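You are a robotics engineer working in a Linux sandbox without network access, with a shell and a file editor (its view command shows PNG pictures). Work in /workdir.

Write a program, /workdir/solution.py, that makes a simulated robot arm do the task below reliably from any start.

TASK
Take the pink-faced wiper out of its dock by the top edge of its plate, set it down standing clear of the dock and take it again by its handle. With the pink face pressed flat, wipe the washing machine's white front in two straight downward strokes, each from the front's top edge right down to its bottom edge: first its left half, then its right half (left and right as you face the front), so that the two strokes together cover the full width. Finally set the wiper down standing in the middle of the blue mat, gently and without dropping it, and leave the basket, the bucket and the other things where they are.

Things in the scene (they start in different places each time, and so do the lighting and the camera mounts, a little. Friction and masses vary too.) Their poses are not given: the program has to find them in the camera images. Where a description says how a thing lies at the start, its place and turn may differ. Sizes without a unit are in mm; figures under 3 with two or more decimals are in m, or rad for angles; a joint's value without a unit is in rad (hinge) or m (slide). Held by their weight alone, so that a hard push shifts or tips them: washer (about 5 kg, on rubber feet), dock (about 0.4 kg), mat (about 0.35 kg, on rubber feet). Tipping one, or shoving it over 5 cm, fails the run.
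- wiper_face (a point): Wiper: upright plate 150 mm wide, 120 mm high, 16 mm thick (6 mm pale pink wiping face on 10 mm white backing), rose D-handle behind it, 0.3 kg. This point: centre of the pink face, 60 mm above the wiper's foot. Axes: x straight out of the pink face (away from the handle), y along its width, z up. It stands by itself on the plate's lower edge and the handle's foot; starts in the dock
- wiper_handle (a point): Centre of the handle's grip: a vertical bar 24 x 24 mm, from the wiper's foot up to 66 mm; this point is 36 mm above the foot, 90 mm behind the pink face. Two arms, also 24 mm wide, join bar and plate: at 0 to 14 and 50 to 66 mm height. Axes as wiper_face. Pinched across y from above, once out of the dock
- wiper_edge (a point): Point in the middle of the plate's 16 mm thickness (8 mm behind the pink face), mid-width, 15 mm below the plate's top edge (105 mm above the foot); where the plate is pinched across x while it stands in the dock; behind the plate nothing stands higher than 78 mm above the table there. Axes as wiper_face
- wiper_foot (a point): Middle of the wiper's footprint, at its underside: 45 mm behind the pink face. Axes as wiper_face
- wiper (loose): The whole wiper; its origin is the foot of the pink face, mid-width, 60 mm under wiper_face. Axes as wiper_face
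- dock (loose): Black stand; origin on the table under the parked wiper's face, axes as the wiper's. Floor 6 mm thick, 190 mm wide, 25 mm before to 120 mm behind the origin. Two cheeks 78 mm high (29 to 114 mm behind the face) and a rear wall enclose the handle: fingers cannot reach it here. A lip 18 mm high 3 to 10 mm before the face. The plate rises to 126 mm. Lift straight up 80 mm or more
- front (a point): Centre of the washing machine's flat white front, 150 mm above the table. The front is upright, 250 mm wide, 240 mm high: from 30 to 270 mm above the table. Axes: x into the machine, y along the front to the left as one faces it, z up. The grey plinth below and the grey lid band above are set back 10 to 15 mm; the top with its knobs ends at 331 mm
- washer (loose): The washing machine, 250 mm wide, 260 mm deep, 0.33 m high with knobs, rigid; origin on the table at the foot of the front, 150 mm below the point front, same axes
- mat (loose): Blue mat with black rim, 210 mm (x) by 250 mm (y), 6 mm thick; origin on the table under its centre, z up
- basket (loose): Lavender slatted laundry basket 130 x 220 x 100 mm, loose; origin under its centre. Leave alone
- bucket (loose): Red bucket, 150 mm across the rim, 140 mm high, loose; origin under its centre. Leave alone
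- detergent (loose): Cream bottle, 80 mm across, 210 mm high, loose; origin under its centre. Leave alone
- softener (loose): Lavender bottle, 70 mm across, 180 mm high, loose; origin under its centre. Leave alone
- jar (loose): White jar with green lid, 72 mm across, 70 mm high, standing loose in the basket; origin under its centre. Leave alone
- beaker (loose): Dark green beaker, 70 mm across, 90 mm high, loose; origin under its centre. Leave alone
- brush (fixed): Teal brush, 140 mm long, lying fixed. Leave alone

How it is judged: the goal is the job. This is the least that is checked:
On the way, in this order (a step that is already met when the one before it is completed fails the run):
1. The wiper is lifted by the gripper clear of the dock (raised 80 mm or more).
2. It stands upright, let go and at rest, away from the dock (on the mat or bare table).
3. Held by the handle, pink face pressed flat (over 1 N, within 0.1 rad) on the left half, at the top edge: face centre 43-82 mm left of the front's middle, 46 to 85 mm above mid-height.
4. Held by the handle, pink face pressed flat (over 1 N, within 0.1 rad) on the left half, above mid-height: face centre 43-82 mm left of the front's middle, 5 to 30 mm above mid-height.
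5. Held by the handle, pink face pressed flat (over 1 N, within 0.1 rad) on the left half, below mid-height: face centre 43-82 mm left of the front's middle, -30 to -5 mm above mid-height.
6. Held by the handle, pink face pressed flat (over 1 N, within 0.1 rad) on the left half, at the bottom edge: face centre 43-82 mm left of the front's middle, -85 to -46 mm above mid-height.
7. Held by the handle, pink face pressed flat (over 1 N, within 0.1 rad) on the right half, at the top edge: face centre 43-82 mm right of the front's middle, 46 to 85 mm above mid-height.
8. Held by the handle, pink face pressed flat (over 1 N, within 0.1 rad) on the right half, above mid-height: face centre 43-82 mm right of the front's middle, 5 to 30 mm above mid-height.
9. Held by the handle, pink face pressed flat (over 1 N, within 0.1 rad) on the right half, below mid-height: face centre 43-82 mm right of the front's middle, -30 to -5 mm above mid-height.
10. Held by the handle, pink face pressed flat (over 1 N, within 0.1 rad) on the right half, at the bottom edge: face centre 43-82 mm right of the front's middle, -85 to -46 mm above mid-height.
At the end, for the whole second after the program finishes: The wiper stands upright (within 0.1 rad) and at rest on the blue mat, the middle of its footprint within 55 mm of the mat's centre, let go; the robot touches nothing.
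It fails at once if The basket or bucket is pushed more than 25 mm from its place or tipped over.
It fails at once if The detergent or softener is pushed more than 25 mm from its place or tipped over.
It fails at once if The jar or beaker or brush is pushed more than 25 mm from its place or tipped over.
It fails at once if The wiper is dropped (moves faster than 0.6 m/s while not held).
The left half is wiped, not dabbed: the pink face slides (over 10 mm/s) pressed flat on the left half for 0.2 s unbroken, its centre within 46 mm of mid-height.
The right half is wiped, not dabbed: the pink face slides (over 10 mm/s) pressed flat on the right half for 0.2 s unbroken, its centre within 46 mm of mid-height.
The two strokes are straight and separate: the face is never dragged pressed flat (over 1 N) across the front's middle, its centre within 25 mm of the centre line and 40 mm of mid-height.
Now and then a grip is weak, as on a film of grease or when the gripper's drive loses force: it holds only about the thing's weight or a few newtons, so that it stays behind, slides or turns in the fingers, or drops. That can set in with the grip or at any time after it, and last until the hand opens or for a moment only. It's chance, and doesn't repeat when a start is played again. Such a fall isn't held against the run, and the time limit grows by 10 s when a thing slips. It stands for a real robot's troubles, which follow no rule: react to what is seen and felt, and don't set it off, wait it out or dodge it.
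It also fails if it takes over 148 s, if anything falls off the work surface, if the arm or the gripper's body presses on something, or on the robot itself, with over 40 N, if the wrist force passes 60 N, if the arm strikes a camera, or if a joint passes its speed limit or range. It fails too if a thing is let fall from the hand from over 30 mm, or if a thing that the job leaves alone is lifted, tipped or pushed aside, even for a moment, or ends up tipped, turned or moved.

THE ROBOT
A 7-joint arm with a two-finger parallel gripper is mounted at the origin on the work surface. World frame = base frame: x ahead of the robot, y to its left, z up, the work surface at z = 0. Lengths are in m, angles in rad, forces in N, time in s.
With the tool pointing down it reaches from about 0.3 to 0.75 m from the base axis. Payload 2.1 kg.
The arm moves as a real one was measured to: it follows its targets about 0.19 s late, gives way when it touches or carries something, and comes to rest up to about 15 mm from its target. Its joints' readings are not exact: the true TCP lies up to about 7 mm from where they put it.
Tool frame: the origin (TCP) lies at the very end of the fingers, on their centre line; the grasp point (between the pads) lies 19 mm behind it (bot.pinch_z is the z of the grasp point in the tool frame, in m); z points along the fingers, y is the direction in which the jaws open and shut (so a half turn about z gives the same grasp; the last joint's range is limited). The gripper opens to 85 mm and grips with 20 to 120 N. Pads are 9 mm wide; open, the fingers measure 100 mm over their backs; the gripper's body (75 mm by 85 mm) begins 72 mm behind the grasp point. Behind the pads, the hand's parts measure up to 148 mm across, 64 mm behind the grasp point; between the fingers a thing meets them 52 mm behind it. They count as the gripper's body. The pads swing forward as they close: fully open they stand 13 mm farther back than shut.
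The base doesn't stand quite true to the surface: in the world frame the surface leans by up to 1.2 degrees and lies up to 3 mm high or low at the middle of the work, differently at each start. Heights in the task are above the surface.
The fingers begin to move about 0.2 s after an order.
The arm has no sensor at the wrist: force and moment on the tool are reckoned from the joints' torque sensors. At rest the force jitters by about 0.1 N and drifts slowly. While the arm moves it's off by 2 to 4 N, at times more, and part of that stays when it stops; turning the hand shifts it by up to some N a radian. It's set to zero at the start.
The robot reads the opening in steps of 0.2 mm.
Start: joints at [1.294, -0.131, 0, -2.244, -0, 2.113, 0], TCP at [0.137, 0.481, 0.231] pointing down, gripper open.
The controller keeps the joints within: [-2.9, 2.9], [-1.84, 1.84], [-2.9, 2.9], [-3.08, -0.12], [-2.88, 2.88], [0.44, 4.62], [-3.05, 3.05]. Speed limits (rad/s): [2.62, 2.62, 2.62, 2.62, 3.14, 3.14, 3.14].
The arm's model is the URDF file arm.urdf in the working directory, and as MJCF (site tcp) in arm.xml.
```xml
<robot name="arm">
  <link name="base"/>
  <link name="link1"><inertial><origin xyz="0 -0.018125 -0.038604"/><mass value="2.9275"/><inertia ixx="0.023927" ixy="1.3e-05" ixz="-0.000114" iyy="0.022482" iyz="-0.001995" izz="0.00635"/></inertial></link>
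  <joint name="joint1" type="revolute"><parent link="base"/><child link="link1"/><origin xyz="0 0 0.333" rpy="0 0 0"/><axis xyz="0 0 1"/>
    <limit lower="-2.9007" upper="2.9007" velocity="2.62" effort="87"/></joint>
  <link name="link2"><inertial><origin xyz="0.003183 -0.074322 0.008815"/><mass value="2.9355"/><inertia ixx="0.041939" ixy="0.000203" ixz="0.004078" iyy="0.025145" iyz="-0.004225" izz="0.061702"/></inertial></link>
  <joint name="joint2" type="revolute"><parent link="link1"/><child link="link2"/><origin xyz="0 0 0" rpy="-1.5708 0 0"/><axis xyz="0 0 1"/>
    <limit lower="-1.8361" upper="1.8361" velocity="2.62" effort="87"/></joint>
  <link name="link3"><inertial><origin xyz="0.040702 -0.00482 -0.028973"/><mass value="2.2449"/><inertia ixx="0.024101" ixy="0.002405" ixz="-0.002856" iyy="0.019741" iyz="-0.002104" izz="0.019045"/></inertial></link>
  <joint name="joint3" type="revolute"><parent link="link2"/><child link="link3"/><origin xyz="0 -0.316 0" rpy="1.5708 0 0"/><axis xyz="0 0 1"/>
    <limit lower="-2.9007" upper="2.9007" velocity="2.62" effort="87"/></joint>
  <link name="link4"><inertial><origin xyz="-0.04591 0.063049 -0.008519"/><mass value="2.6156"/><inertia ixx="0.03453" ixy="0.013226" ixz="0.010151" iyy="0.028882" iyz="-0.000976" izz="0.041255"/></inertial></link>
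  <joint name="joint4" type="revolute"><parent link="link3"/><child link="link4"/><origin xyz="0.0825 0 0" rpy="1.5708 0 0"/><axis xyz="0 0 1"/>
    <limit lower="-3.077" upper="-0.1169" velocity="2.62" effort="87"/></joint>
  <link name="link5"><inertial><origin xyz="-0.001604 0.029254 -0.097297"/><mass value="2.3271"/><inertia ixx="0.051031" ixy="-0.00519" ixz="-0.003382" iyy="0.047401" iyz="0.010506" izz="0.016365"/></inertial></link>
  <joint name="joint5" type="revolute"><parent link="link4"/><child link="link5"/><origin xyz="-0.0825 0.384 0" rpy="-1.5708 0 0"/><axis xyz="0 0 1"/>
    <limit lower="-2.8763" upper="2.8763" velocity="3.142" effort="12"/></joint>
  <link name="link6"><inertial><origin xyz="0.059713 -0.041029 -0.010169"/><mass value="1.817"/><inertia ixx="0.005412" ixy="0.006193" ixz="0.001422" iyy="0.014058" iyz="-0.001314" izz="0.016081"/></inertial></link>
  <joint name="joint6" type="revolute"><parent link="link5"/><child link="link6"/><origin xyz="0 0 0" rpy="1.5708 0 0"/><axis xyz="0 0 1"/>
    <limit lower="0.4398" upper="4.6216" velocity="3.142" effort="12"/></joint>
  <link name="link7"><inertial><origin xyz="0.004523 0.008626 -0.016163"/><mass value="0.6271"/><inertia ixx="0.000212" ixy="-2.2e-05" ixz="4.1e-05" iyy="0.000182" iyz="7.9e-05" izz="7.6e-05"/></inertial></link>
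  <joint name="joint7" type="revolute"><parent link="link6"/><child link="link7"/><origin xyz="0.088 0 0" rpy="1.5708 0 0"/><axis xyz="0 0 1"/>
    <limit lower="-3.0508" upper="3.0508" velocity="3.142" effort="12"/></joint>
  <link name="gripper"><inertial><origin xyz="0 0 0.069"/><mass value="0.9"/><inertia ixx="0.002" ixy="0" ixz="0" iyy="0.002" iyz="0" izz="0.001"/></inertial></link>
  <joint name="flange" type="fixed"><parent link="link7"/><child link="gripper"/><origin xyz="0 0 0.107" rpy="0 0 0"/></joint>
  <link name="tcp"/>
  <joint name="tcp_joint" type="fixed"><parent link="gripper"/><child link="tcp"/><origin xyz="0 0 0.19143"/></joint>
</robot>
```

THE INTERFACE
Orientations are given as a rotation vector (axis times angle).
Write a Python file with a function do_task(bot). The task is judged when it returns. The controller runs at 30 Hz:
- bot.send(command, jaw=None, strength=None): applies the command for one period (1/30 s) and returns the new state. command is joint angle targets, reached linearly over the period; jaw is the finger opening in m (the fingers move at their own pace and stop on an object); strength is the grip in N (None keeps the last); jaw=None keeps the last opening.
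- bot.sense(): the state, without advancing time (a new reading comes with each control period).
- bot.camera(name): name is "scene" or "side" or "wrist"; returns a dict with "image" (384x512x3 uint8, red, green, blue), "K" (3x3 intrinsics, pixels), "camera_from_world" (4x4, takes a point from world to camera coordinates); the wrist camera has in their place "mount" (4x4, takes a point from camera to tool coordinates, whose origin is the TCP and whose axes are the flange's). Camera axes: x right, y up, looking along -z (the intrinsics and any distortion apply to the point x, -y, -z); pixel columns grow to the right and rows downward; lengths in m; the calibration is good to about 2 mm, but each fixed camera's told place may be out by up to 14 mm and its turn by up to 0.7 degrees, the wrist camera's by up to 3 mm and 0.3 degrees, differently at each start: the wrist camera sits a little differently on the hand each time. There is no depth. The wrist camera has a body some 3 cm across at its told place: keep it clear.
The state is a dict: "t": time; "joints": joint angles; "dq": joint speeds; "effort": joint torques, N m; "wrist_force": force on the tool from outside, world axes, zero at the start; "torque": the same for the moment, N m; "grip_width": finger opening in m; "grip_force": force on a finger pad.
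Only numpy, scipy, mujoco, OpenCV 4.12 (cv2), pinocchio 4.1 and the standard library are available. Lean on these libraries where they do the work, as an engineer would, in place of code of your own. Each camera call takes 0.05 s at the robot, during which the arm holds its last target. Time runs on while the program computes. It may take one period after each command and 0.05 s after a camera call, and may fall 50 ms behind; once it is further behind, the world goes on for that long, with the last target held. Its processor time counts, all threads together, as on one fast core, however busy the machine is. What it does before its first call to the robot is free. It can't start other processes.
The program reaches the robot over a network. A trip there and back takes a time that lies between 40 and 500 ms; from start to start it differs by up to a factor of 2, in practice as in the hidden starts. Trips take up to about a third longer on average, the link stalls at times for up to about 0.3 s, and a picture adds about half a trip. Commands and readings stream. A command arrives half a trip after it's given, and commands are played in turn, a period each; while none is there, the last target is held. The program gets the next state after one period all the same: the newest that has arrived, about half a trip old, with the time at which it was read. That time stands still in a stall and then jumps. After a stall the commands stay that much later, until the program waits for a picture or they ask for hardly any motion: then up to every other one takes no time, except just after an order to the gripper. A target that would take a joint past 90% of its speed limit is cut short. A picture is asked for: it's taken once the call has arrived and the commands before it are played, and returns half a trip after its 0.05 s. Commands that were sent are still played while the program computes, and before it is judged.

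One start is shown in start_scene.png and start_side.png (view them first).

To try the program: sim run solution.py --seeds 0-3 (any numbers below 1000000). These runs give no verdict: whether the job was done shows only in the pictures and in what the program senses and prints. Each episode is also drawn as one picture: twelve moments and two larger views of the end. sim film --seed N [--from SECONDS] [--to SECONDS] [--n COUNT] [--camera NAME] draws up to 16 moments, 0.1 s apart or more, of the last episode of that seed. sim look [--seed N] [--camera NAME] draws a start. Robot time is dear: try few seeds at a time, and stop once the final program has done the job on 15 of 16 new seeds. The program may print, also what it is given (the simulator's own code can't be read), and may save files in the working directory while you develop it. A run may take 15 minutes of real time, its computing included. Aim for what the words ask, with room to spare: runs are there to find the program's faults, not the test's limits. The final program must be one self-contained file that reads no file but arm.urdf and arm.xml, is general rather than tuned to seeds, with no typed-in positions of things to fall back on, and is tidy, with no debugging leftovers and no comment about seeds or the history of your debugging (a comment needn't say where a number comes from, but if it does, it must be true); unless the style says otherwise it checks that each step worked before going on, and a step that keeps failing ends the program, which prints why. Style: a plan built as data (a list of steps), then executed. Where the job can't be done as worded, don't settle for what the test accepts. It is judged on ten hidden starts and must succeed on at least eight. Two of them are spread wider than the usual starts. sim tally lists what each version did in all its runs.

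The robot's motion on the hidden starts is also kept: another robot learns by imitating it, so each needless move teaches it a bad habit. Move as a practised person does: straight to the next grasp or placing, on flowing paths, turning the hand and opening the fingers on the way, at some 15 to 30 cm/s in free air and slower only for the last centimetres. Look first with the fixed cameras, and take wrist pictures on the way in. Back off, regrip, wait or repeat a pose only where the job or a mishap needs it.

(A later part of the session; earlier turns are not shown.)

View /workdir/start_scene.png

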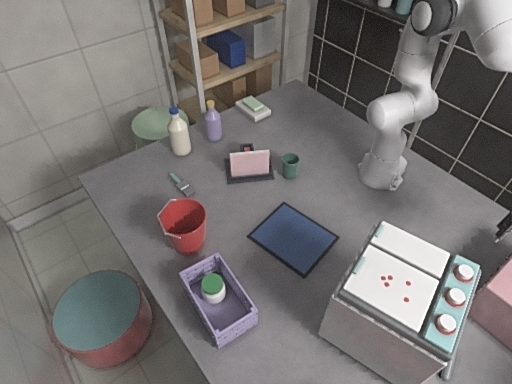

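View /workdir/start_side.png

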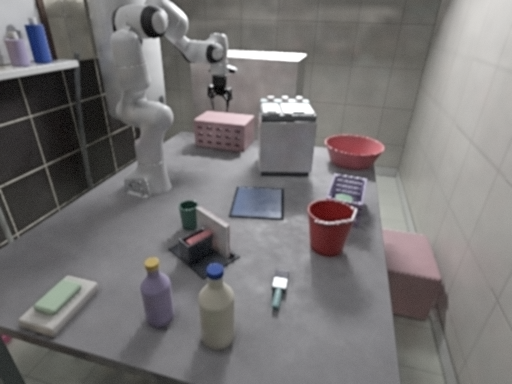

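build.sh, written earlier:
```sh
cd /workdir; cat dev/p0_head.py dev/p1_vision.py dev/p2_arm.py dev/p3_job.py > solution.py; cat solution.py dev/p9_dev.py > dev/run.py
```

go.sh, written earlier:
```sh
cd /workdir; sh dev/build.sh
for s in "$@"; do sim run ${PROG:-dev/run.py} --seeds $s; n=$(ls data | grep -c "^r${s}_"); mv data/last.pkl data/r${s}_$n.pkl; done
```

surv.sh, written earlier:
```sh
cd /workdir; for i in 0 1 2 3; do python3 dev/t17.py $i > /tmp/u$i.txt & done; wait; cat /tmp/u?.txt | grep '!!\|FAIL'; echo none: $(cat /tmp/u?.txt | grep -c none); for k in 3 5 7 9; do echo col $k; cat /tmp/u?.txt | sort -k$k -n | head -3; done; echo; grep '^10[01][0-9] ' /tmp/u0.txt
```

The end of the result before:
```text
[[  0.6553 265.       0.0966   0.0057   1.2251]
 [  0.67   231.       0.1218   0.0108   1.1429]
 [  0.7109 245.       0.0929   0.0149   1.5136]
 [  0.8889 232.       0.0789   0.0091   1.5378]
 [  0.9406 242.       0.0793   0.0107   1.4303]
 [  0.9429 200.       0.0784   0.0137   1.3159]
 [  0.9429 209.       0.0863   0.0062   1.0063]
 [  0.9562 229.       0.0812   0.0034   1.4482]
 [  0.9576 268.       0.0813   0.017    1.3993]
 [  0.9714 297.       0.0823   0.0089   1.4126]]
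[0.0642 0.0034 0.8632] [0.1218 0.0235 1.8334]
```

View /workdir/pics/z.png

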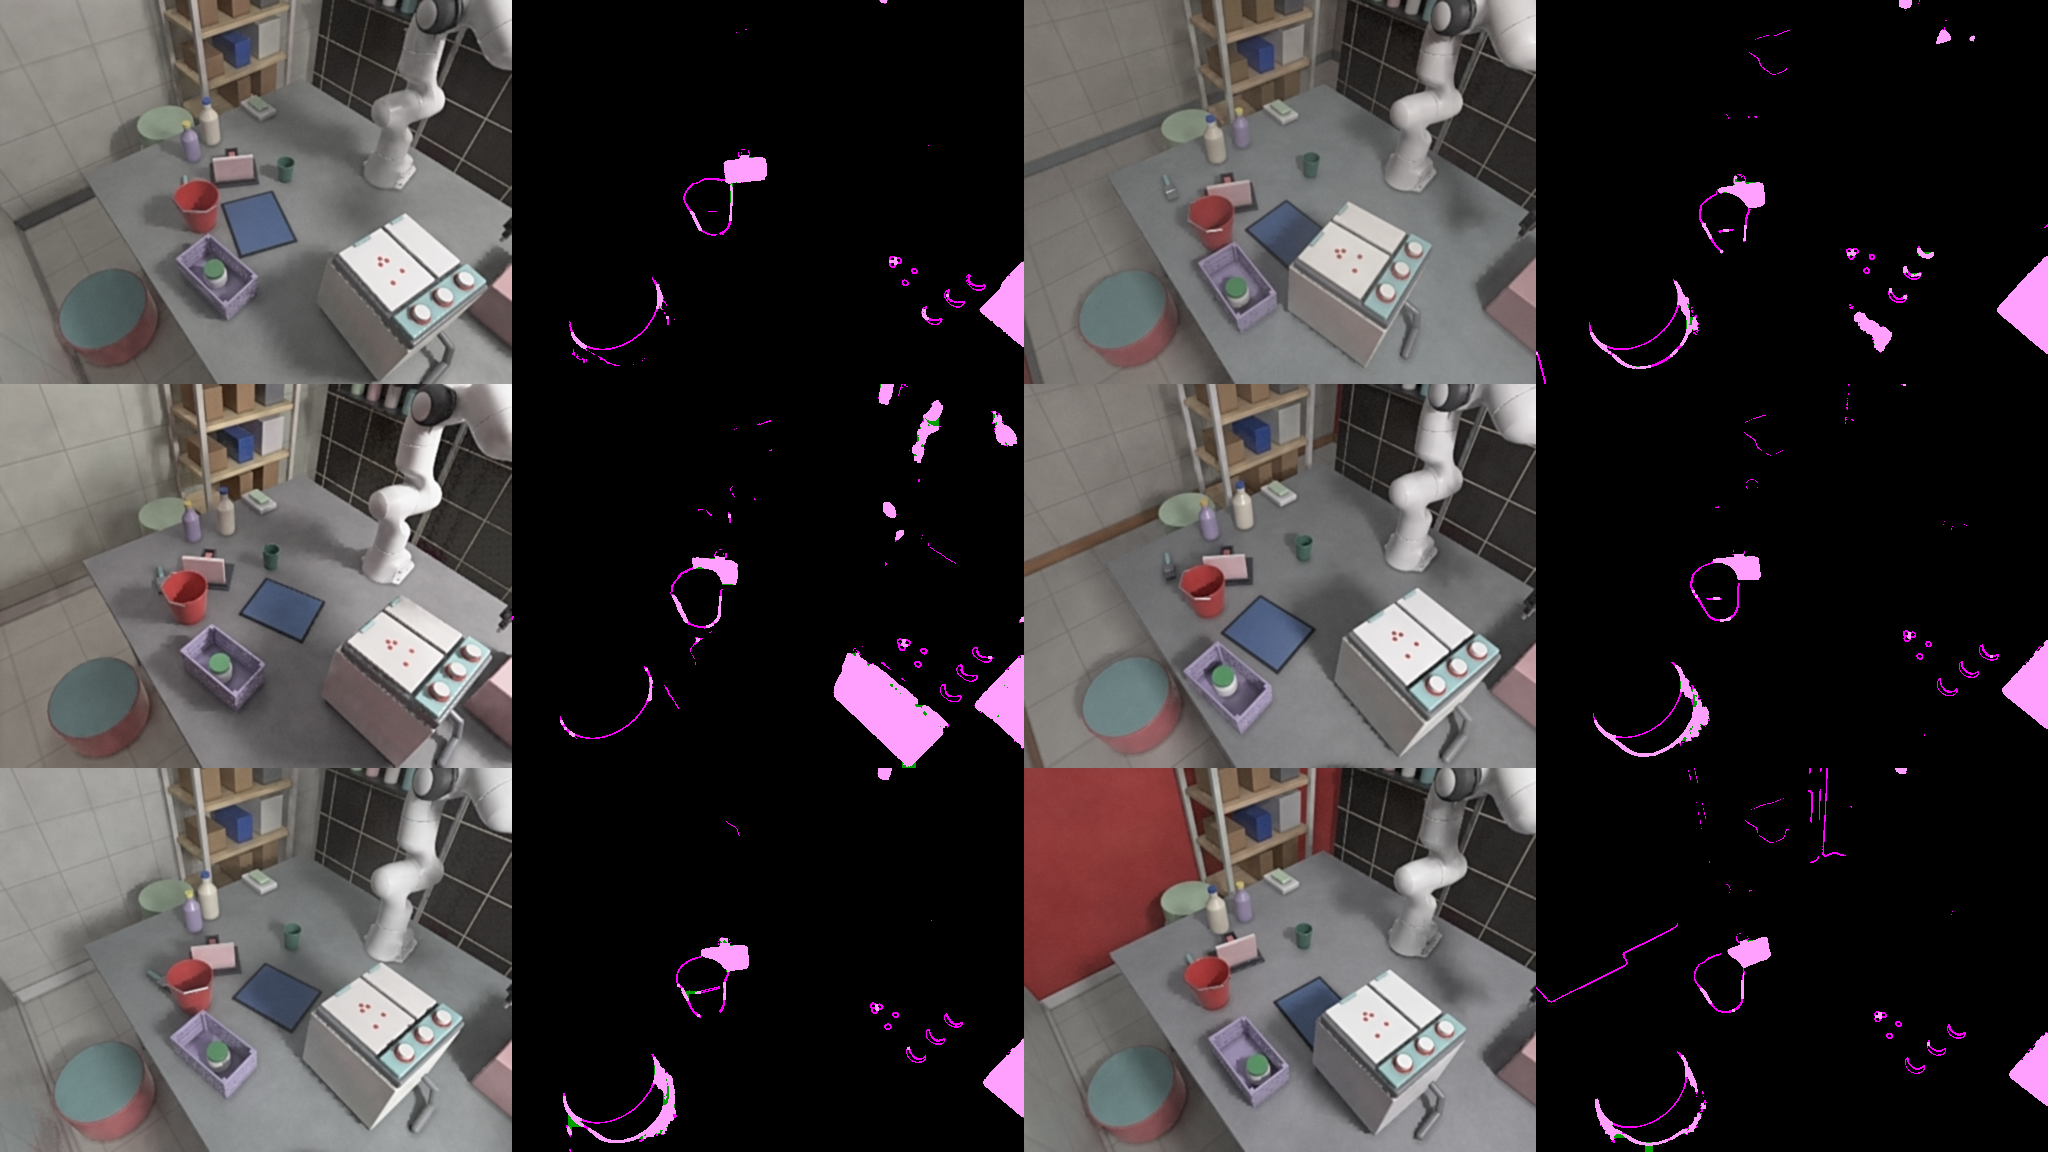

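```bash
cd /workdir && python3 - <<'E'
import sys; sys.path.insert(0,'dev'); from ed import *
sub('dev/p1_vision.py',[
("(cv2.MORPH_OPEN, 3)","(cv2.MORPH_OPEN, 5)"),
("    widest = 1.15 * norm(","    full = norm("),
("near = (area >= 40) & (width < widest) & (depth > 0) & region(points)","near = (width > 0.25 * full) & region(points)"),
("max((owner == body).sum(), 20)","max((owner == body).sum(), 60)"),
])
E
sh dev/build.sh; sh dev/surv.sh; python3 dev/t12.py; python3 dev/t8.py | head -12
```

```text
212 0.59 0.59 1.30 1.30 1.01 0.42 0.86 0.27 | 59!! 17 18 16 17 14 0.56,-0.58 none cpu 1.2
216 FAIL the washer is not in sight
262 0.53 0.53 1.33 1.33 0.88 0.33 1.00 0.48 | 81!! 4 10 5 27 8 0.52,-0.61 0.35,-0.62 cpu 1.1
286 0.95 0.95 1.17 1.17 0.80 0.15 1.02 0.51 | 2 2 5!! 2 6 12 0.35,-0.54 none cpu 1.8
none: 53
col 3
216 FAIL the washer is not in sight
285 0.95 0.21 1.41 1.41 0.94 0.39 0.96 0.66 | 18 21 20 18 19 19 0.53,-0.63 0.36,-0.59 cpu 2.0
297 0.66 0.22 0.96 0.17 0.68 0.21 0.62 0.11 | 14 19 26 22 14 22 0.51,-0.59 none cpu 2.5
col 5
216 FAIL the washer is not in sight
263 0.62 0.37 1.02 0.05 0.83 0.22 0.71 0.32 | 19 26 37 22 26 1 0.38,-0.62 none cpu 1.6
207 0.69 0.28 1.04 0.14 0.92 0.51 0.86 0.38 | 5 4 5 8 16 13 0.49,-0.60 none cpu 1.5
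col 7
216 FAIL the washer is not in sight
223 0.77 0.77 1.22 1.22 0.69 0.06 0.93 0.46 | 15 15 22 13 14 22 0.50,-0.66 none cpu 1.6
261 0.90 0.90 1.23 1.23 0.82 0.09 0.84 0.33 | 16 13 14 10 20 17 0.37,-0.60 0.48,-0.58 cpu 1.6
col 9
216 FAIL the washer is not in sight
297 0.66 0.22 0.96 0.17 0.68 0.21 0.62 0.11 | 14 19 26 22 14 22 0.51,-0.59 none cpu 2.5
269 1.03 0.46 1.13 1.13 0.97 0.46 0.99 0.25 | 3 4 7 4 7 15 0.39,-0.63 none cpu 1.6

1000 0.92 0.92 1.39 1.39 0.94 0.37 0.80 0.30 | 0.41,-0.61 0.53,-0.56 cpu 1.3
1001 0.98 0.98 1.37 1.37 0.92 0.39 0.82 0.41 | 0.38,-0.63 0.54,-0.55 cpu 1.1
1002 1.00 0.41 1.43 1.43 0.92 0.34 0.76 0.36 | 0.39,-0.61 0.53,-0.58 cpu 1.4
1003 1.00 0.38 1.33 1.33 1.00 0.43 0.80 0.33 | 0.54,-0.58 none cpu 1.4
1004 0.94 0.39 1.32 1.32 0.86 0.27 0.89 0.50 | 0.42,-0.60 0.54,-0.67 cpu 1.4
1005 0.88 0.25 1.38 1.38 0.99 0.45 0.87 0.49 | 0.51,-0.66 none cpu 1.2
1006 0.95 0.40 1.26 1.26 0.95 0.40 0.88 0.47 | 0.54,-0.58 none cpu 1.1
1007 0.99 0.33 1.29 1.29 0.96 0.39 0.93 0.53 | 0.53,-0.58 none cpu 1.5
1008 1.05 1.05 1.24 1.24 0.75 0.19 0.92 0.42 | 0.39,-0.63 none cpu 1.1
1009 0.95 0.34 1.36 1.36 0.94 0.46 0.86 0.52 | 0.34,-0.53 0.47,-0.61 cpu 1.3
1010 0.95 0.95 1.20 1.20 0.89 0.43 0.94 0.61 | 0.48,-0.59 0.37,-0.61 cpu 1.4
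1011 0.93 0.93 1.36 1.36 0.94 0.32 0.76 0.34 | 0.46,-0.66 0.37,-0.61 cpu 1.5
f4_0 [3] 1.06 0.78 (array([ 0.3955, -0.2752,  0.0196]), array([-0.9994, -0.0058, -0.034 ])) 2.0s
f4_0 [4, 5] 1.08 0.83 (array([ 0.3825, -0.2858,  0.0168]), array([-0.9913,  0.0212, -0.1297])) 3.6s
f4_0 [5, 4] 0.75 0.68 (array([ 0.3751, -0.2516,  0.0034]), array([-0.993 ,  0.0062, -0.1179])) 3.8s
f4_0 [6] 0.53 0.40 (array([0.1321, 0.6921, 0.0581]), array([0.7754, 0.5417, 0.3244])) 2.1s
f2_0 [3] 1.34 0.89 (array([ 0.612 , -0.2658,  0.0004]), array([ 0.0092, -0.0052,  0.9999])) 2.1s
f2_0 [10] 1.30 0.94 (array([ 0.436 , -0.1273,  0.0083]), array([-0.9999, -0.0064, -0.0098])) 1.5s
f2_0 [15] 1.31 0.87 (array([0.2518, 0.1561, 0.0722]), array([ 0.5968, -0.8023, -0.0119])) 1.8s
f2_0 [19] 1.41 0.93 (array([ 0.4579, -0.0573,  0.1172]), array([ 0.5336,  0.0105, -0.8456])) 1.7s
r9_1 3 q 0.84 [-0.0011 -0.0013  0.0023  0.0029 -0.0046  0.0042] 0.43s
r9_1 5 q 0.80 [ 0.0008 -0.0011  0.0015 -0.0016 -0.0021 -0.0086] 0.03s
r9_1 6 q 0.81 [ 0.0009 -0.0011  0.0014 -0.0001 -0.001  -0.0085] 0.03s
r9_1 7 q 0.87 [ 0.0011 -0.001   0.0006 -0.0026  0.0051 -0.0085] 0.03s
r5_0 3 q 0.81 [ 0.0013 -0.0005  0.0019 -0.001  -0.006  -0.    ] 0.52s
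r5_0 5 q 0.86 [ 0.0005 -0.0006  0.     -0.0019  0.0044 -0.0029] 0.03s
r5_0 6 q 0.85 [ 0.0004 -0.0006  0.0007 -0.0025 -0.0011 -0.0026] 0.03s
r5_0 7 q 0.86 [ 0.0004 -0.0005  0.0004 -0.0027  0.0014 -0.0029] 0.03s
r1_0 3 q 0.84 [-0.0006  0.0023  0.001  -0.0011 -0.0043  0.0039] 0.32s
r1_0 5 q 0.85 [ 0.0015  0.0019  0.0019 -0.0059 -0.0072  0.0128] 0.03s
r1_0 6 q 0.88 [ 0.0017  0.002   0.0014 -0.0006 -0.0001  0.0144] 0.03s
r1_0 7 q 0.89 [ 0.0017  0.0019  0.0012 -0.0027  0.0006  0.0135] 0.03s
```

```bash
cd /workdir && python3 - <<'E'
import sys; sys.path.insert(0,'dev'); from ed import *
sub('dev/p1_vision.py',[
("    for operation, size in ((cv2.MORPH_OPEN, 5), ","    fringe = 5 if paint == PINK else 3  # the outline of anything red looks pink\n    for operation, size in ((cv2.MORPH_OPEN, fringe), "),
])
E
sh dev/build.sh; sh dev/surv.sh | head -22; python3 dev/t18.py "[(223,DOCK),(261,DOCK),(286,DOCK),(297,DOCK),(1008,DOCK)]"
```

View /workdir/pics/z.png

```text
286 0.95 0.95 1.18 1.18 0.80 0.15 1.02 0.50 | 2 2 6!! 2 2 12 0.35,-0.54 none cpu 2.0
none: 55
col 3
1005 0.88 0.08 1.37 1.37 0.99 0.45 0.86 0.49 | 0.51,-0.66 none cpu 1.7
227 0.80 0.08 1.29 1.29 1.03 0.51 0.88 0.43 | 9 6 4 8 23 6 0.52,-0.60 none cpu 1.9
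241 0.66 0.14 1.01 1.01 0.87 0.28 0.85 0.43 | 11 12 10 10 14 18 0.49,-0.60 0.38,-0.60 cpu 2.1
col 5
263 0.60 0.35 1.02 0.04 0.83 0.20 0.71 0.34 | 18 27 37 23 27 3 0.39,-0.62 none cpu 2.2
207 0.67 0.67 1.03 0.13 0.92 0.49 0.86 0.41 | 5 4 5 7 12 8 0.49,-0.60 none cpu 1.7
297 0.66 0.66 0.96 0.16 0.68 0.21 0.65 0.14 | 14 19 26 22 19 25 0.51,-0.60 none cpu 2.0
col 7
223 0.77 0.24 1.22 1.22 0.69 0.06 0.97 0.51 | 15 15 22 12 14 22 0.50,-0.66 none cpu 2.0
261 0.85 0.85 1.22 1.22 0.82 0.09 0.85 0.29 | 16 14 14 10 21 17 0.37,-0.60 0.48,-0.58 cpu 1.8
274 1.05 1.05 1.17 1.17 0.80 0.09 0.86 0.42 | 11 11 14 10 14 14 0.38,-0.61 0.49,-0.61 cpu 1.5
col 9
268 0.89 0.89 1.12 0.77 0.80 0.36 0.82 0.09 | 14 21 35 18 11 18 0.47,-0.63 none cpu 1.8
297 0.66 0.66 0.96 0.16 0.68 0.21 0.65 0.14 | 14 19 26 22 19 25 0.51,-0.60 none cpu 2.0
221 0.95 0.24 1.33 1.33 1.00 0.53 0.89 0.23 | 11 12 12 11 6 10 0.53,-0.60 0.41,-0.64 cpu 1.8

1000 0.92 0.92 1.39 1.39 0.94 0.37 0.80 0.34 | 0.41,-0.61 0.53,-0.55 cpu 1.7
1001 1.00 1.00 1.37 1.37 0.92 0.40 0.82 0.40 | 0.38,-0.63 0.54,-0.54 cpu 1.8
1002 1.02 1.02 1.43 1.43 0.92 0.34 0.76 0.32 | 0.39,-0.61 0.53,-0.58 cpu 1.9
223
   0.93 [0.71 0.62] colour 0.53 [ 0.446  -0.4712  0.0044] 1.33 [ 0.4566 -0.4761 -0.008 ]
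   0.73 [0.53 0.5 ] colour 0.44 [ 0.2163  0.5876 -0.001 ] 0.01 [ 0.2291  0.5485 -0.0051]
   0.29 [0.26 0.16] colour 0.16 [ 0.9439 -0.034   0.0007] 0.02 [ 0.9554 -0.0108  0.0005]
261
   0.85 [0.58 0.54] colour 0.58 [ 0.5977 -0.2673  0.0052] 1.43 [ 0.6016 -0.2673 -0.0015]
   0.73 [0.23 0.45] colour 0.78 [0.226  0.597  0.0007] -0.38 [0.204  0.5863 0.002 ]
286
   0.85 [0.78 0.44] colour 0.47 [ 0.4359 -0.3905  0.0032] 0.96 [ 0.4487 -0.4185 -0.0031]
   0.55 [0.25 0.42] colour 0.44 [0.1782 0.5636 0.0002] -2.18 [0.1996 0.5667 0.0013]
   0.47 [0.26 0.36] colour 0.31 [ 0.754  -0.1997 -0.0009] 0.33 [ 0.769  -0.1832 -0.0026]
297
   0.85 [0.68 0.56] colour 0.46 [ 0.5687 -0.3268  0.0014] 1.22 [ 0.5558 -0.3508 -0.001 ]
   0.47 [0.21 0.34] colour 0.39 [ 0.2339  0.599  -0.0004] -0.32 [ 0.2671  0.5761 -0.0016]
1008
   0.75 [0.65 0.42] colour 0.42 [ 0.552  -0.3266  0.0053] 1.07 [ 0.5402 -0.3312  0.0021]
   0.72 [0.64 0.43] colour 0.36 [ 0.5521 -0.3264  0.0055] 1.07 [ 0.5408 -0.3319  0.0029]
   0.55 [0.33 0.23] colour 0.54 [ 0.2448  0.5876 -0.0013] -0.00 [0.2123 0.5582 0.004 ]
```

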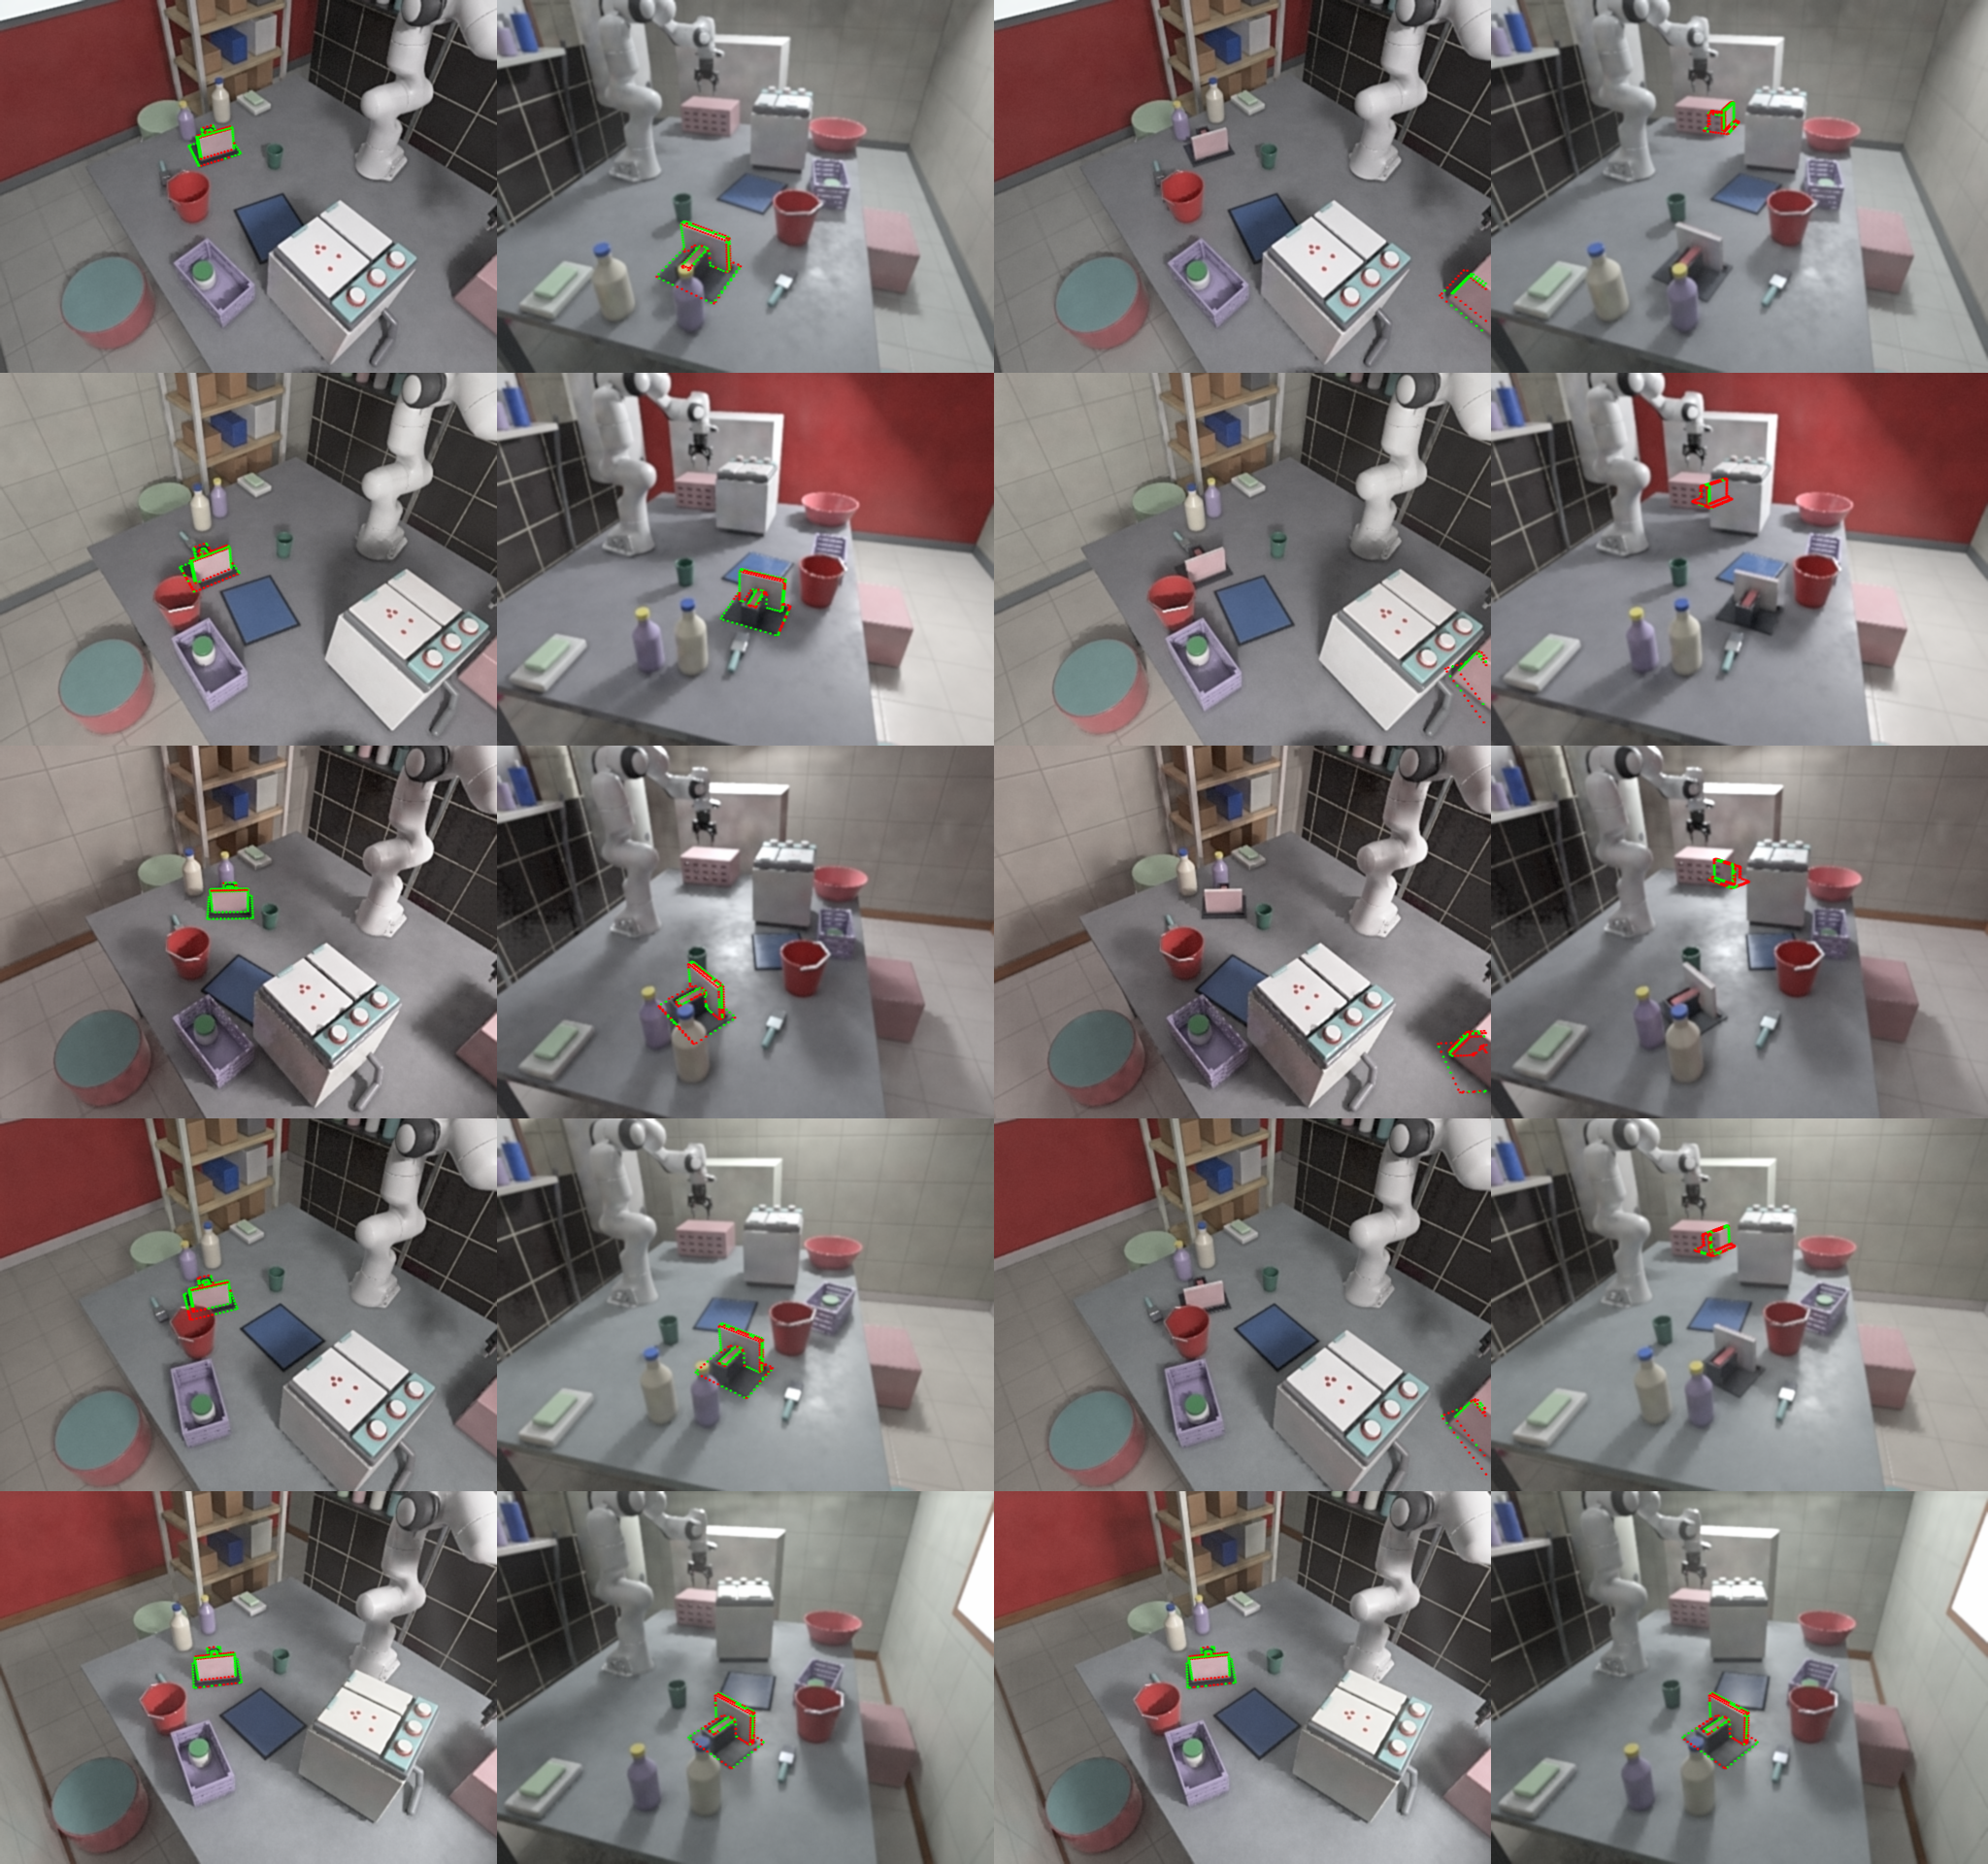

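```bash
cd /workdir && python3 - <<'E'
import sys; sys.path.insert(0,'dev'); from ed import *
sub('dev/p1_vision.py',[
('''        hints = [{} for _ in views]
''','''        hints = [{} for _ in views]

        def before_washer(points):
            return in_reach(points) & (apply(inverse(hints[0][WASHER]), points)[:, 0] < 0.1)

'''),
('''            groups = around_patches(cameras, next(iter(parts)), paint, anchor, period, hints[0])
''','''            groups = around_patches(cameras, next(iter(parts)), paint, anchor, period, hints[0],
                                    in_reach if body is WASHER else before_washer)
''')])
E
sh dev/build.sh; cat > /tmp/d.py <<'E'
import sys; sys.path.insert(0,'/workdir/dev'); from lib import *
D={}
for i in range(4): D.update(pickle.load(open(f'data/two{i}.pkl','rb')))
D[1005]=load('s5'); ims=[]
for s in (1005,227,241):
    for n in('scene','side'):
        v=View(D[s][n]); print(s,n,patches(v,v.pose,WASHER,TEAL,.312,{},in_reach))
E
python3 /tmp/d.py; sh dev/surv.sh | head -18
```

```text
1005 scene [array([0.444 , 0.4962, 0.312 ]), array([0.5763, 0.498 , 0.312 ])]
1005 side [array([0.4589, 0.5764, 0.312 ])]
227 scene [array([0.6032, 0.401 , 0.312 ]), array([0.6699, 0.4033, 0.312 ]), array([0.5325, 0.3982, 0.312 ])]
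227 side [array([0.5814, 0.3301, 0.312 ])]
241 scene [array([0.5304, 0.3644, 0.312 ])]
241 side [array([0.4276, 0.256 , 0.312 ])]
286 0.95 0.95 1.18 1.18 0.80 0.36 1.02 0.50 | 2 2 6!! 2 2 12 0.35,-0.54 none cpu 1.5
none: 55
col 3
1005 0.88 0.08 1.37 1.37 0.99 0.99 0.86 0.49 | 0.51,-0.66 none cpu 1.4
227 0.80 0.08 1.29 1.29 1.03 1.03 0.88 0.43 | 9 6 4 8 23 6 0.52,-0.60 none cpu 1.4
241 0.66 0.14 1.01 1.01 0.87 0.57 0.85 0.43 | 11 12 10 10 14 18 0.49,-0.60 0.38,-0.60 cpu 1.8
col 5
263 0.60 0.35 1.02 0.04 0.83 0.83 0.71 0.34 | 18 27 37 23 27 3 0.39,-0.62 none cpu 1.8
207 0.67 0.67 1.03 0.13 0.92 0.92 0.86 0.41 | 5 4 5 7 12 8 0.49,-0.60 none cpu 1.6
297 0.66 0.66 0.96 0.16 0.68 0.68 0.65 0.14 | 14 19 26 22 19 25 0.51,-0.60 none cpu 1.5
col 7
238 1.06 1.06 1.26 1.26 0.70 0.20 0.87 0.43 | 16 15 15 13 19 15 0.49,-0.60 none cpu 1.4
247 0.68 0.68 1.00 1.00 0.82 0.36 1.03 0.62 | 13 14 22 13 15 15 0.46,-0.66 0.57,-0.66 cpu 1.5
286 0.95 0.95 1.18 1.18 0.80 0.36 1.02 0.50 | 2 2 6!! 2 2 12 0.35,-0.54 none cpu 1.5
col 9
268 0.89 0.89 1.12 0.77 0.80 0.80 0.82 0.09 | 14 21 35 18 11 18 0.47,-0.63 none cpu 1.7
297 0.66 0.66 0.96 0.16 0.68 0.68 0.65 0.14 | 14 19 26 22 19 25 0.51,-0.60 none cpu 1.5
221 0.95 0.24 1.33 1.33 1.00 1.00 0.89 0.23 | 11 12 12 11 6 10 0.53,-0.60 0.41,-0.64 cpu 1.6
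```

```bash
cd /workdir && sed -i 's/if score > 0.35:/if score > 0.2:/' dev/p1_vision.py && python3 - <<'E'
import sys; sys.path.insert(0,'dev'); from ed import *
sub('dev/p3_job.py',[
("STROKES = [(0.0625, 0.079), (0.059, 0.081), (0.056, 0.083)]","STROKES = [(0.0625, 0.079), (0.059, 0.081), (0.056, 0.083), (0.0535, 0.085)]"),
("offset.min() < 0.050 or","offset.min() < 0.049 or"),
])
E
sh dev/build.sh; sh dev/surv.sh | head -8
```

```text
286 0.95 0.95 1.18 1.18 0.80 0.36 1.02 0.50 | 2 2 6!! 2 2 12 0.35,-0.54 0.47,-0.61 cpu 1.9
none: 4
col 3
1005 0.88 0.08 1.37 1.37 0.99 0.99 0.86 0.49 | 0.51,-0.66 0.42,-0.60 cpu 1.4
227 0.80 0.08 1.29 1.29 1.03 1.03 0.88 0.43 | 9 6 4 8 23 6 0.52,-0.60 0.36,-0.57 cpu 1.7
241 0.66 0.14 1.01 1.01 0.87 0.57 0.85 0.43 | 11 12 10 10 14 18 0.49,-0.60 0.38,-0.60 cpu 1.8
col 5
263 0.60 0.35 1.02 0.04 0.83 0.83 0.71 0.34 | 18 27 37 23 27 3 0.39,-0.62 0.48,-0.62 cpu 1.9
```

```bash
cd /workdir && sed -i 's/offset.min() < 0.049 or/offset.min() < 0.050 or/' dev/p3_job.py && sh dev/go.sh 222; sim tally | tail -2; python3 dev/gaps.py r222_0; sh dev/go.sh 274; sim tally | tail -2;  python3 dev/gaps.py r274_0
```

```text
seed 222: ran (56.96 s, 4.47 s of it while the program computed)
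  peaks (forces smoothed over 0.04 s; joint_speed as a share of its limit): {'wrist_N': 16.1, 'joint_speed': 0.43}
  printed:
    0.0 washer [0.5801 0.1086 1.8843] mat [ 0.5366 -0.0681  0.2488] dock [ 0.406  -0.3635  1.2341] clutter 5
    6.2   wiper q=0.91 [ 0.0003  0.0003 -0.0003  0.0043 -0.0022  0.0008]
    11.3   in hand q=0.86 [-0.0009 -0.0014  0.0009 -0.0004 -0.0104  0.0022]
    12.6   down [ 0.0008  0.0022  0.0007  0.0023 -0.0015  0.001 ] [ 0.3162 -0.9686  6.0968]
    16.0   wiper q=0.87 [ 0.0043  0.0004 -0.0022  0.0028  0.0022 -0.0042]
    19.9   in hand q=0.79 [ 0.0012 -0.0014  0.0023  0.0012 -0.0007 -0.0163]
    25.6   in hand q=0.78 [-0.     -0.0001  0.0003 -0.0011 -0.0033 -0.0015]
    25.6   stroke x -1.7..-1.4 y 62.0..62.8 z 220.5..77.6 F 4.8..10.8
    left wiped: 62 to 63 mm off the middle, 5 to 11 N
    31.3   in hand q=0.88 [-0.      0.0001 -0.0001 -0.0008  0.0003  0.0006]
    31.3   stroke x -1.5..-1.5 y -53.7..-53.7 z 220.2..100.1 F 5.5..5.5
    31.3 s: could not carry it over the mat: the stroke fell short of an edge
    31.3 > free the hand
    32.3   in hand q=0.86 [-0.      0.      0.      0.0005 -0.0003  0.0002]
    37.9   in hand q=0.88 [ 0.     -0.     -0.     -0.0005  0.0002 -0.0002]
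    39.5   down [ 0.0001  0.0003 -0.0008 -0.0018 -0.0026  0.0009] [-1.7827 -0.7138  7.8448]
    39.9 > find the wiper
    39.9 > stand the wiper up
    41.7   wiper q=0.92 [ 0.0011 -0.0002  0.      0.006   0.0011  0.0036]
    45.9   in hand q=0.83 [ 0.0009 -0.0014  0.0017  0.0022 -0.004  -0.0143]
    51.3   in hand q=0.88 [-0.     -0.     -0.0001 -0.0002  0.0008 -0.    ]
    51.3   stroke x -2.4..-2.0 y -53.7..-51.5 z 220.4..87.1 F 2.6..11.9
    right wiped: 51 to 54 mm off the middle, 3 to 12 N
    53.2   down [ 0.001  -0.0003 -0.0007 -0.0008 -0.0038  0.0039] [-1.5976 -3.814   4.452 ]
    55.4   wiper q=0.89 [ 0.0014 -0.0007  0.      0.0051  0.0022  0.0004]
    parked: 2 mm from the middle of the mat
    55.4 final [ 0.0022 -0.0008  0.0049] tilt 0.004
    Done: both halves are wiped and the wiper stands on the mat.
seed 222 drawn, picture: /workdir/pics/film_30_222.png
1 run
version 11, dev/run.py: 1 runs, on seeds 222; peak wrist force 16 N, highest fall 0 mm, largest shift of a thing to be left alone 2 mm
The program as it stands hasn't run.
r222_0 [('take it by its', '36 c7 17.7'), ('line up with t', '37 c7 18.0'), ('wipe the right', '-5 c11 48.8'), ('carry it over ', '-9 c11 49.3')]
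seed 274: ran (87.53 s, 5.81 s of it while the program computed)
  peaks (forces smoothed over 0.04 s; joint_speed as a share of its limit): {'wrist_N': 43.05, 'joint_speed': 0.49}
  printed:
    0.0 washer [0.6477 0.1535 1.877 ] mat [ 0.5433 -0.0351  0.3019] dock [ 0.547  -0.261   1.4122] clutter 5
    6.2   wiper q=0.92 [ 0.0004 -0.0001 -0.0011 -0.0035 -0.0027  0.0019]
    11.0   in hand q=0.83 [-0.0008 -0.0005  0.0017 -0.0022 -0.0042  0.0057]
    12.4   down [ 0.0009 -0.0001 -0.0011  0.0012 -0.0019  0.0004] [-1.4029  0.9812  6.6217]
    16.0   wiper q=0.89 [-0.0005  0.0001 -0.0006  0.0016  0.0046 -0.0022]
    19.9   in hand q=0.88 [ 0.0013 -0.0004  0.0027 -0.0034  0.0473  0.0048]
    25.9   in hand q=0.82 [ 0.      0.0001 -0.0001  0.0007 -0.      0.0003]
    25.9   stroke x -2.0..-1.9 y 63.0..64.3 z 219.3..76.8 F 5.2..11.0
    left wiped: 63 to 64 mm off the middle, 5 to 11 N
    31.6   in hand q=0.77 [ 0.0001 -0.0001 -0.0003 -0.002   0.003   0.001 ]
    31.6   stroke x -0.5..-0.5 y -53.4..-53.4 z 220.0..98.6 F 5.5..5.5
    31.6 s: could not carry it over the mat: the stroke fell short of an edge
    31.6 > free the hand
    32.6   in hand q=0.81 [ 0.     -0.     -0.0001 -0.0007  0.0005 -0.    ]
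    39.1   in hand q=0.79 [-0.     -0.      0.     -0.0003 -0.0004 -0.0001]
    40.6   down [-0.0001  0.0017 -0.0006  0.0005 -0.0019  0.0002] [-1.0546  0.6571  4.7184]
    41.0 > find the wiper
    41.0 > stand the wiper up
    42.8   wiper q=0.90 [-0.0003  0.0003 -0.0001  0.0015  0.0032  0.0026]
    47.2   in hand q=0.84 [ 0.0021 -0.0003  0.0014 -0.0011  0.0013 -0.0036]
    52.9   in hand q=0.84 [ 0.      0.     -0.0003 -0.0017  0.0022  0.0008]
    52.9   stroke x -1.2..-1.2 y -53.3..-53.3 z 220.1..97.5 F 4.7..4.7
    52.9 s: could not carry it over the mat: the stroke fell short of an edge
    52.9 > free the hand
    54.0   in hand q=0.85 [ 0.      0.      0.     -0.0004 -0.0001  0.0001]
    55.7   in hand q=0.87 [-0.     -0.      0.     -0.0002 -0.0004 -0.0001]
    57.2   down [-0.0001  0.0012 -0.0005 -0.     -0.0015  0.0009] [-1.2792 -0.8625  4.9296]
    57.6 > find the wiper
    57.6 > stand the wiper up
    59.3   wiper q=0.90 [-0.0003 -0.0002 -0.0002  0.003   0.0011  0.0005]
    63.8   in hand q=0.86 [ 0.0015 -0.0002  0.0012 -0.002   0.0007  0.0001]
    69.4   in hand q=0.84 [ 0.0001 -0.0001 -0.0003 -0.0035  0.0023  0.0005]
    69.4   stroke x -0.3..-0.3 y -53.2..-53.2 z 220.0..100.5 F 5.4..5.4
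    69.4 s: could not carry it over the mat: the stroke fell short of an edge
    69.4 > free the hand
    70.4   in hand q=0.83 [ 0.     -0.     -0.0001 -0.0013  0.0012 -0.0002]
    72.3   in hand q=0.84 [-0.     -0.      0.0001 -0.0002 -0.0006 -0.    ]
    73.7   down [ 0.0005  0.0015  0.0004  0.0007 -0.0019  0.0009] [ 0.4561 -0.3662  5.7437]
    74.1 > find the wiper
    74.1 > stand the wiper up
    75.9   wiper q=0.90 [-0.0002  0.     -0.0006  0.0016  0.0009 -0.0002]
    80.3   in hand q=0.85 [ 0.0019 -0.0003  0.0026 -0.0016  0.0474  0.0067]
    86.0   in hand q=0.80 [-0.0002 -0.0002 -0.0006  0.0001 -0.0166  0.0007]
    86.0   stroke x -1.5..-1.5 y -53.7..-53.7 z 219.6..160.4 F 5.4..5.4
    86.0 s: could not carry it over the mat: the stroke fell short of an edge
    Stopped after 4 tries.
seed 274 drawn, picture: /workdir/pics/film_31_274.png
1 run
version 11, dev/run.py: 2 runs, on seeds 222,274; peak wrist force 43 N, highest fall 0 mm, largest shift of a thing to be left alone 214 mm
The program as it stands hasn't run.
r274_0 [('line up with t', '9 c11 24.8'), ('wipe the right', '0 c11 67.0'), ('carry it over ', '-5 c11 51.9')]
```

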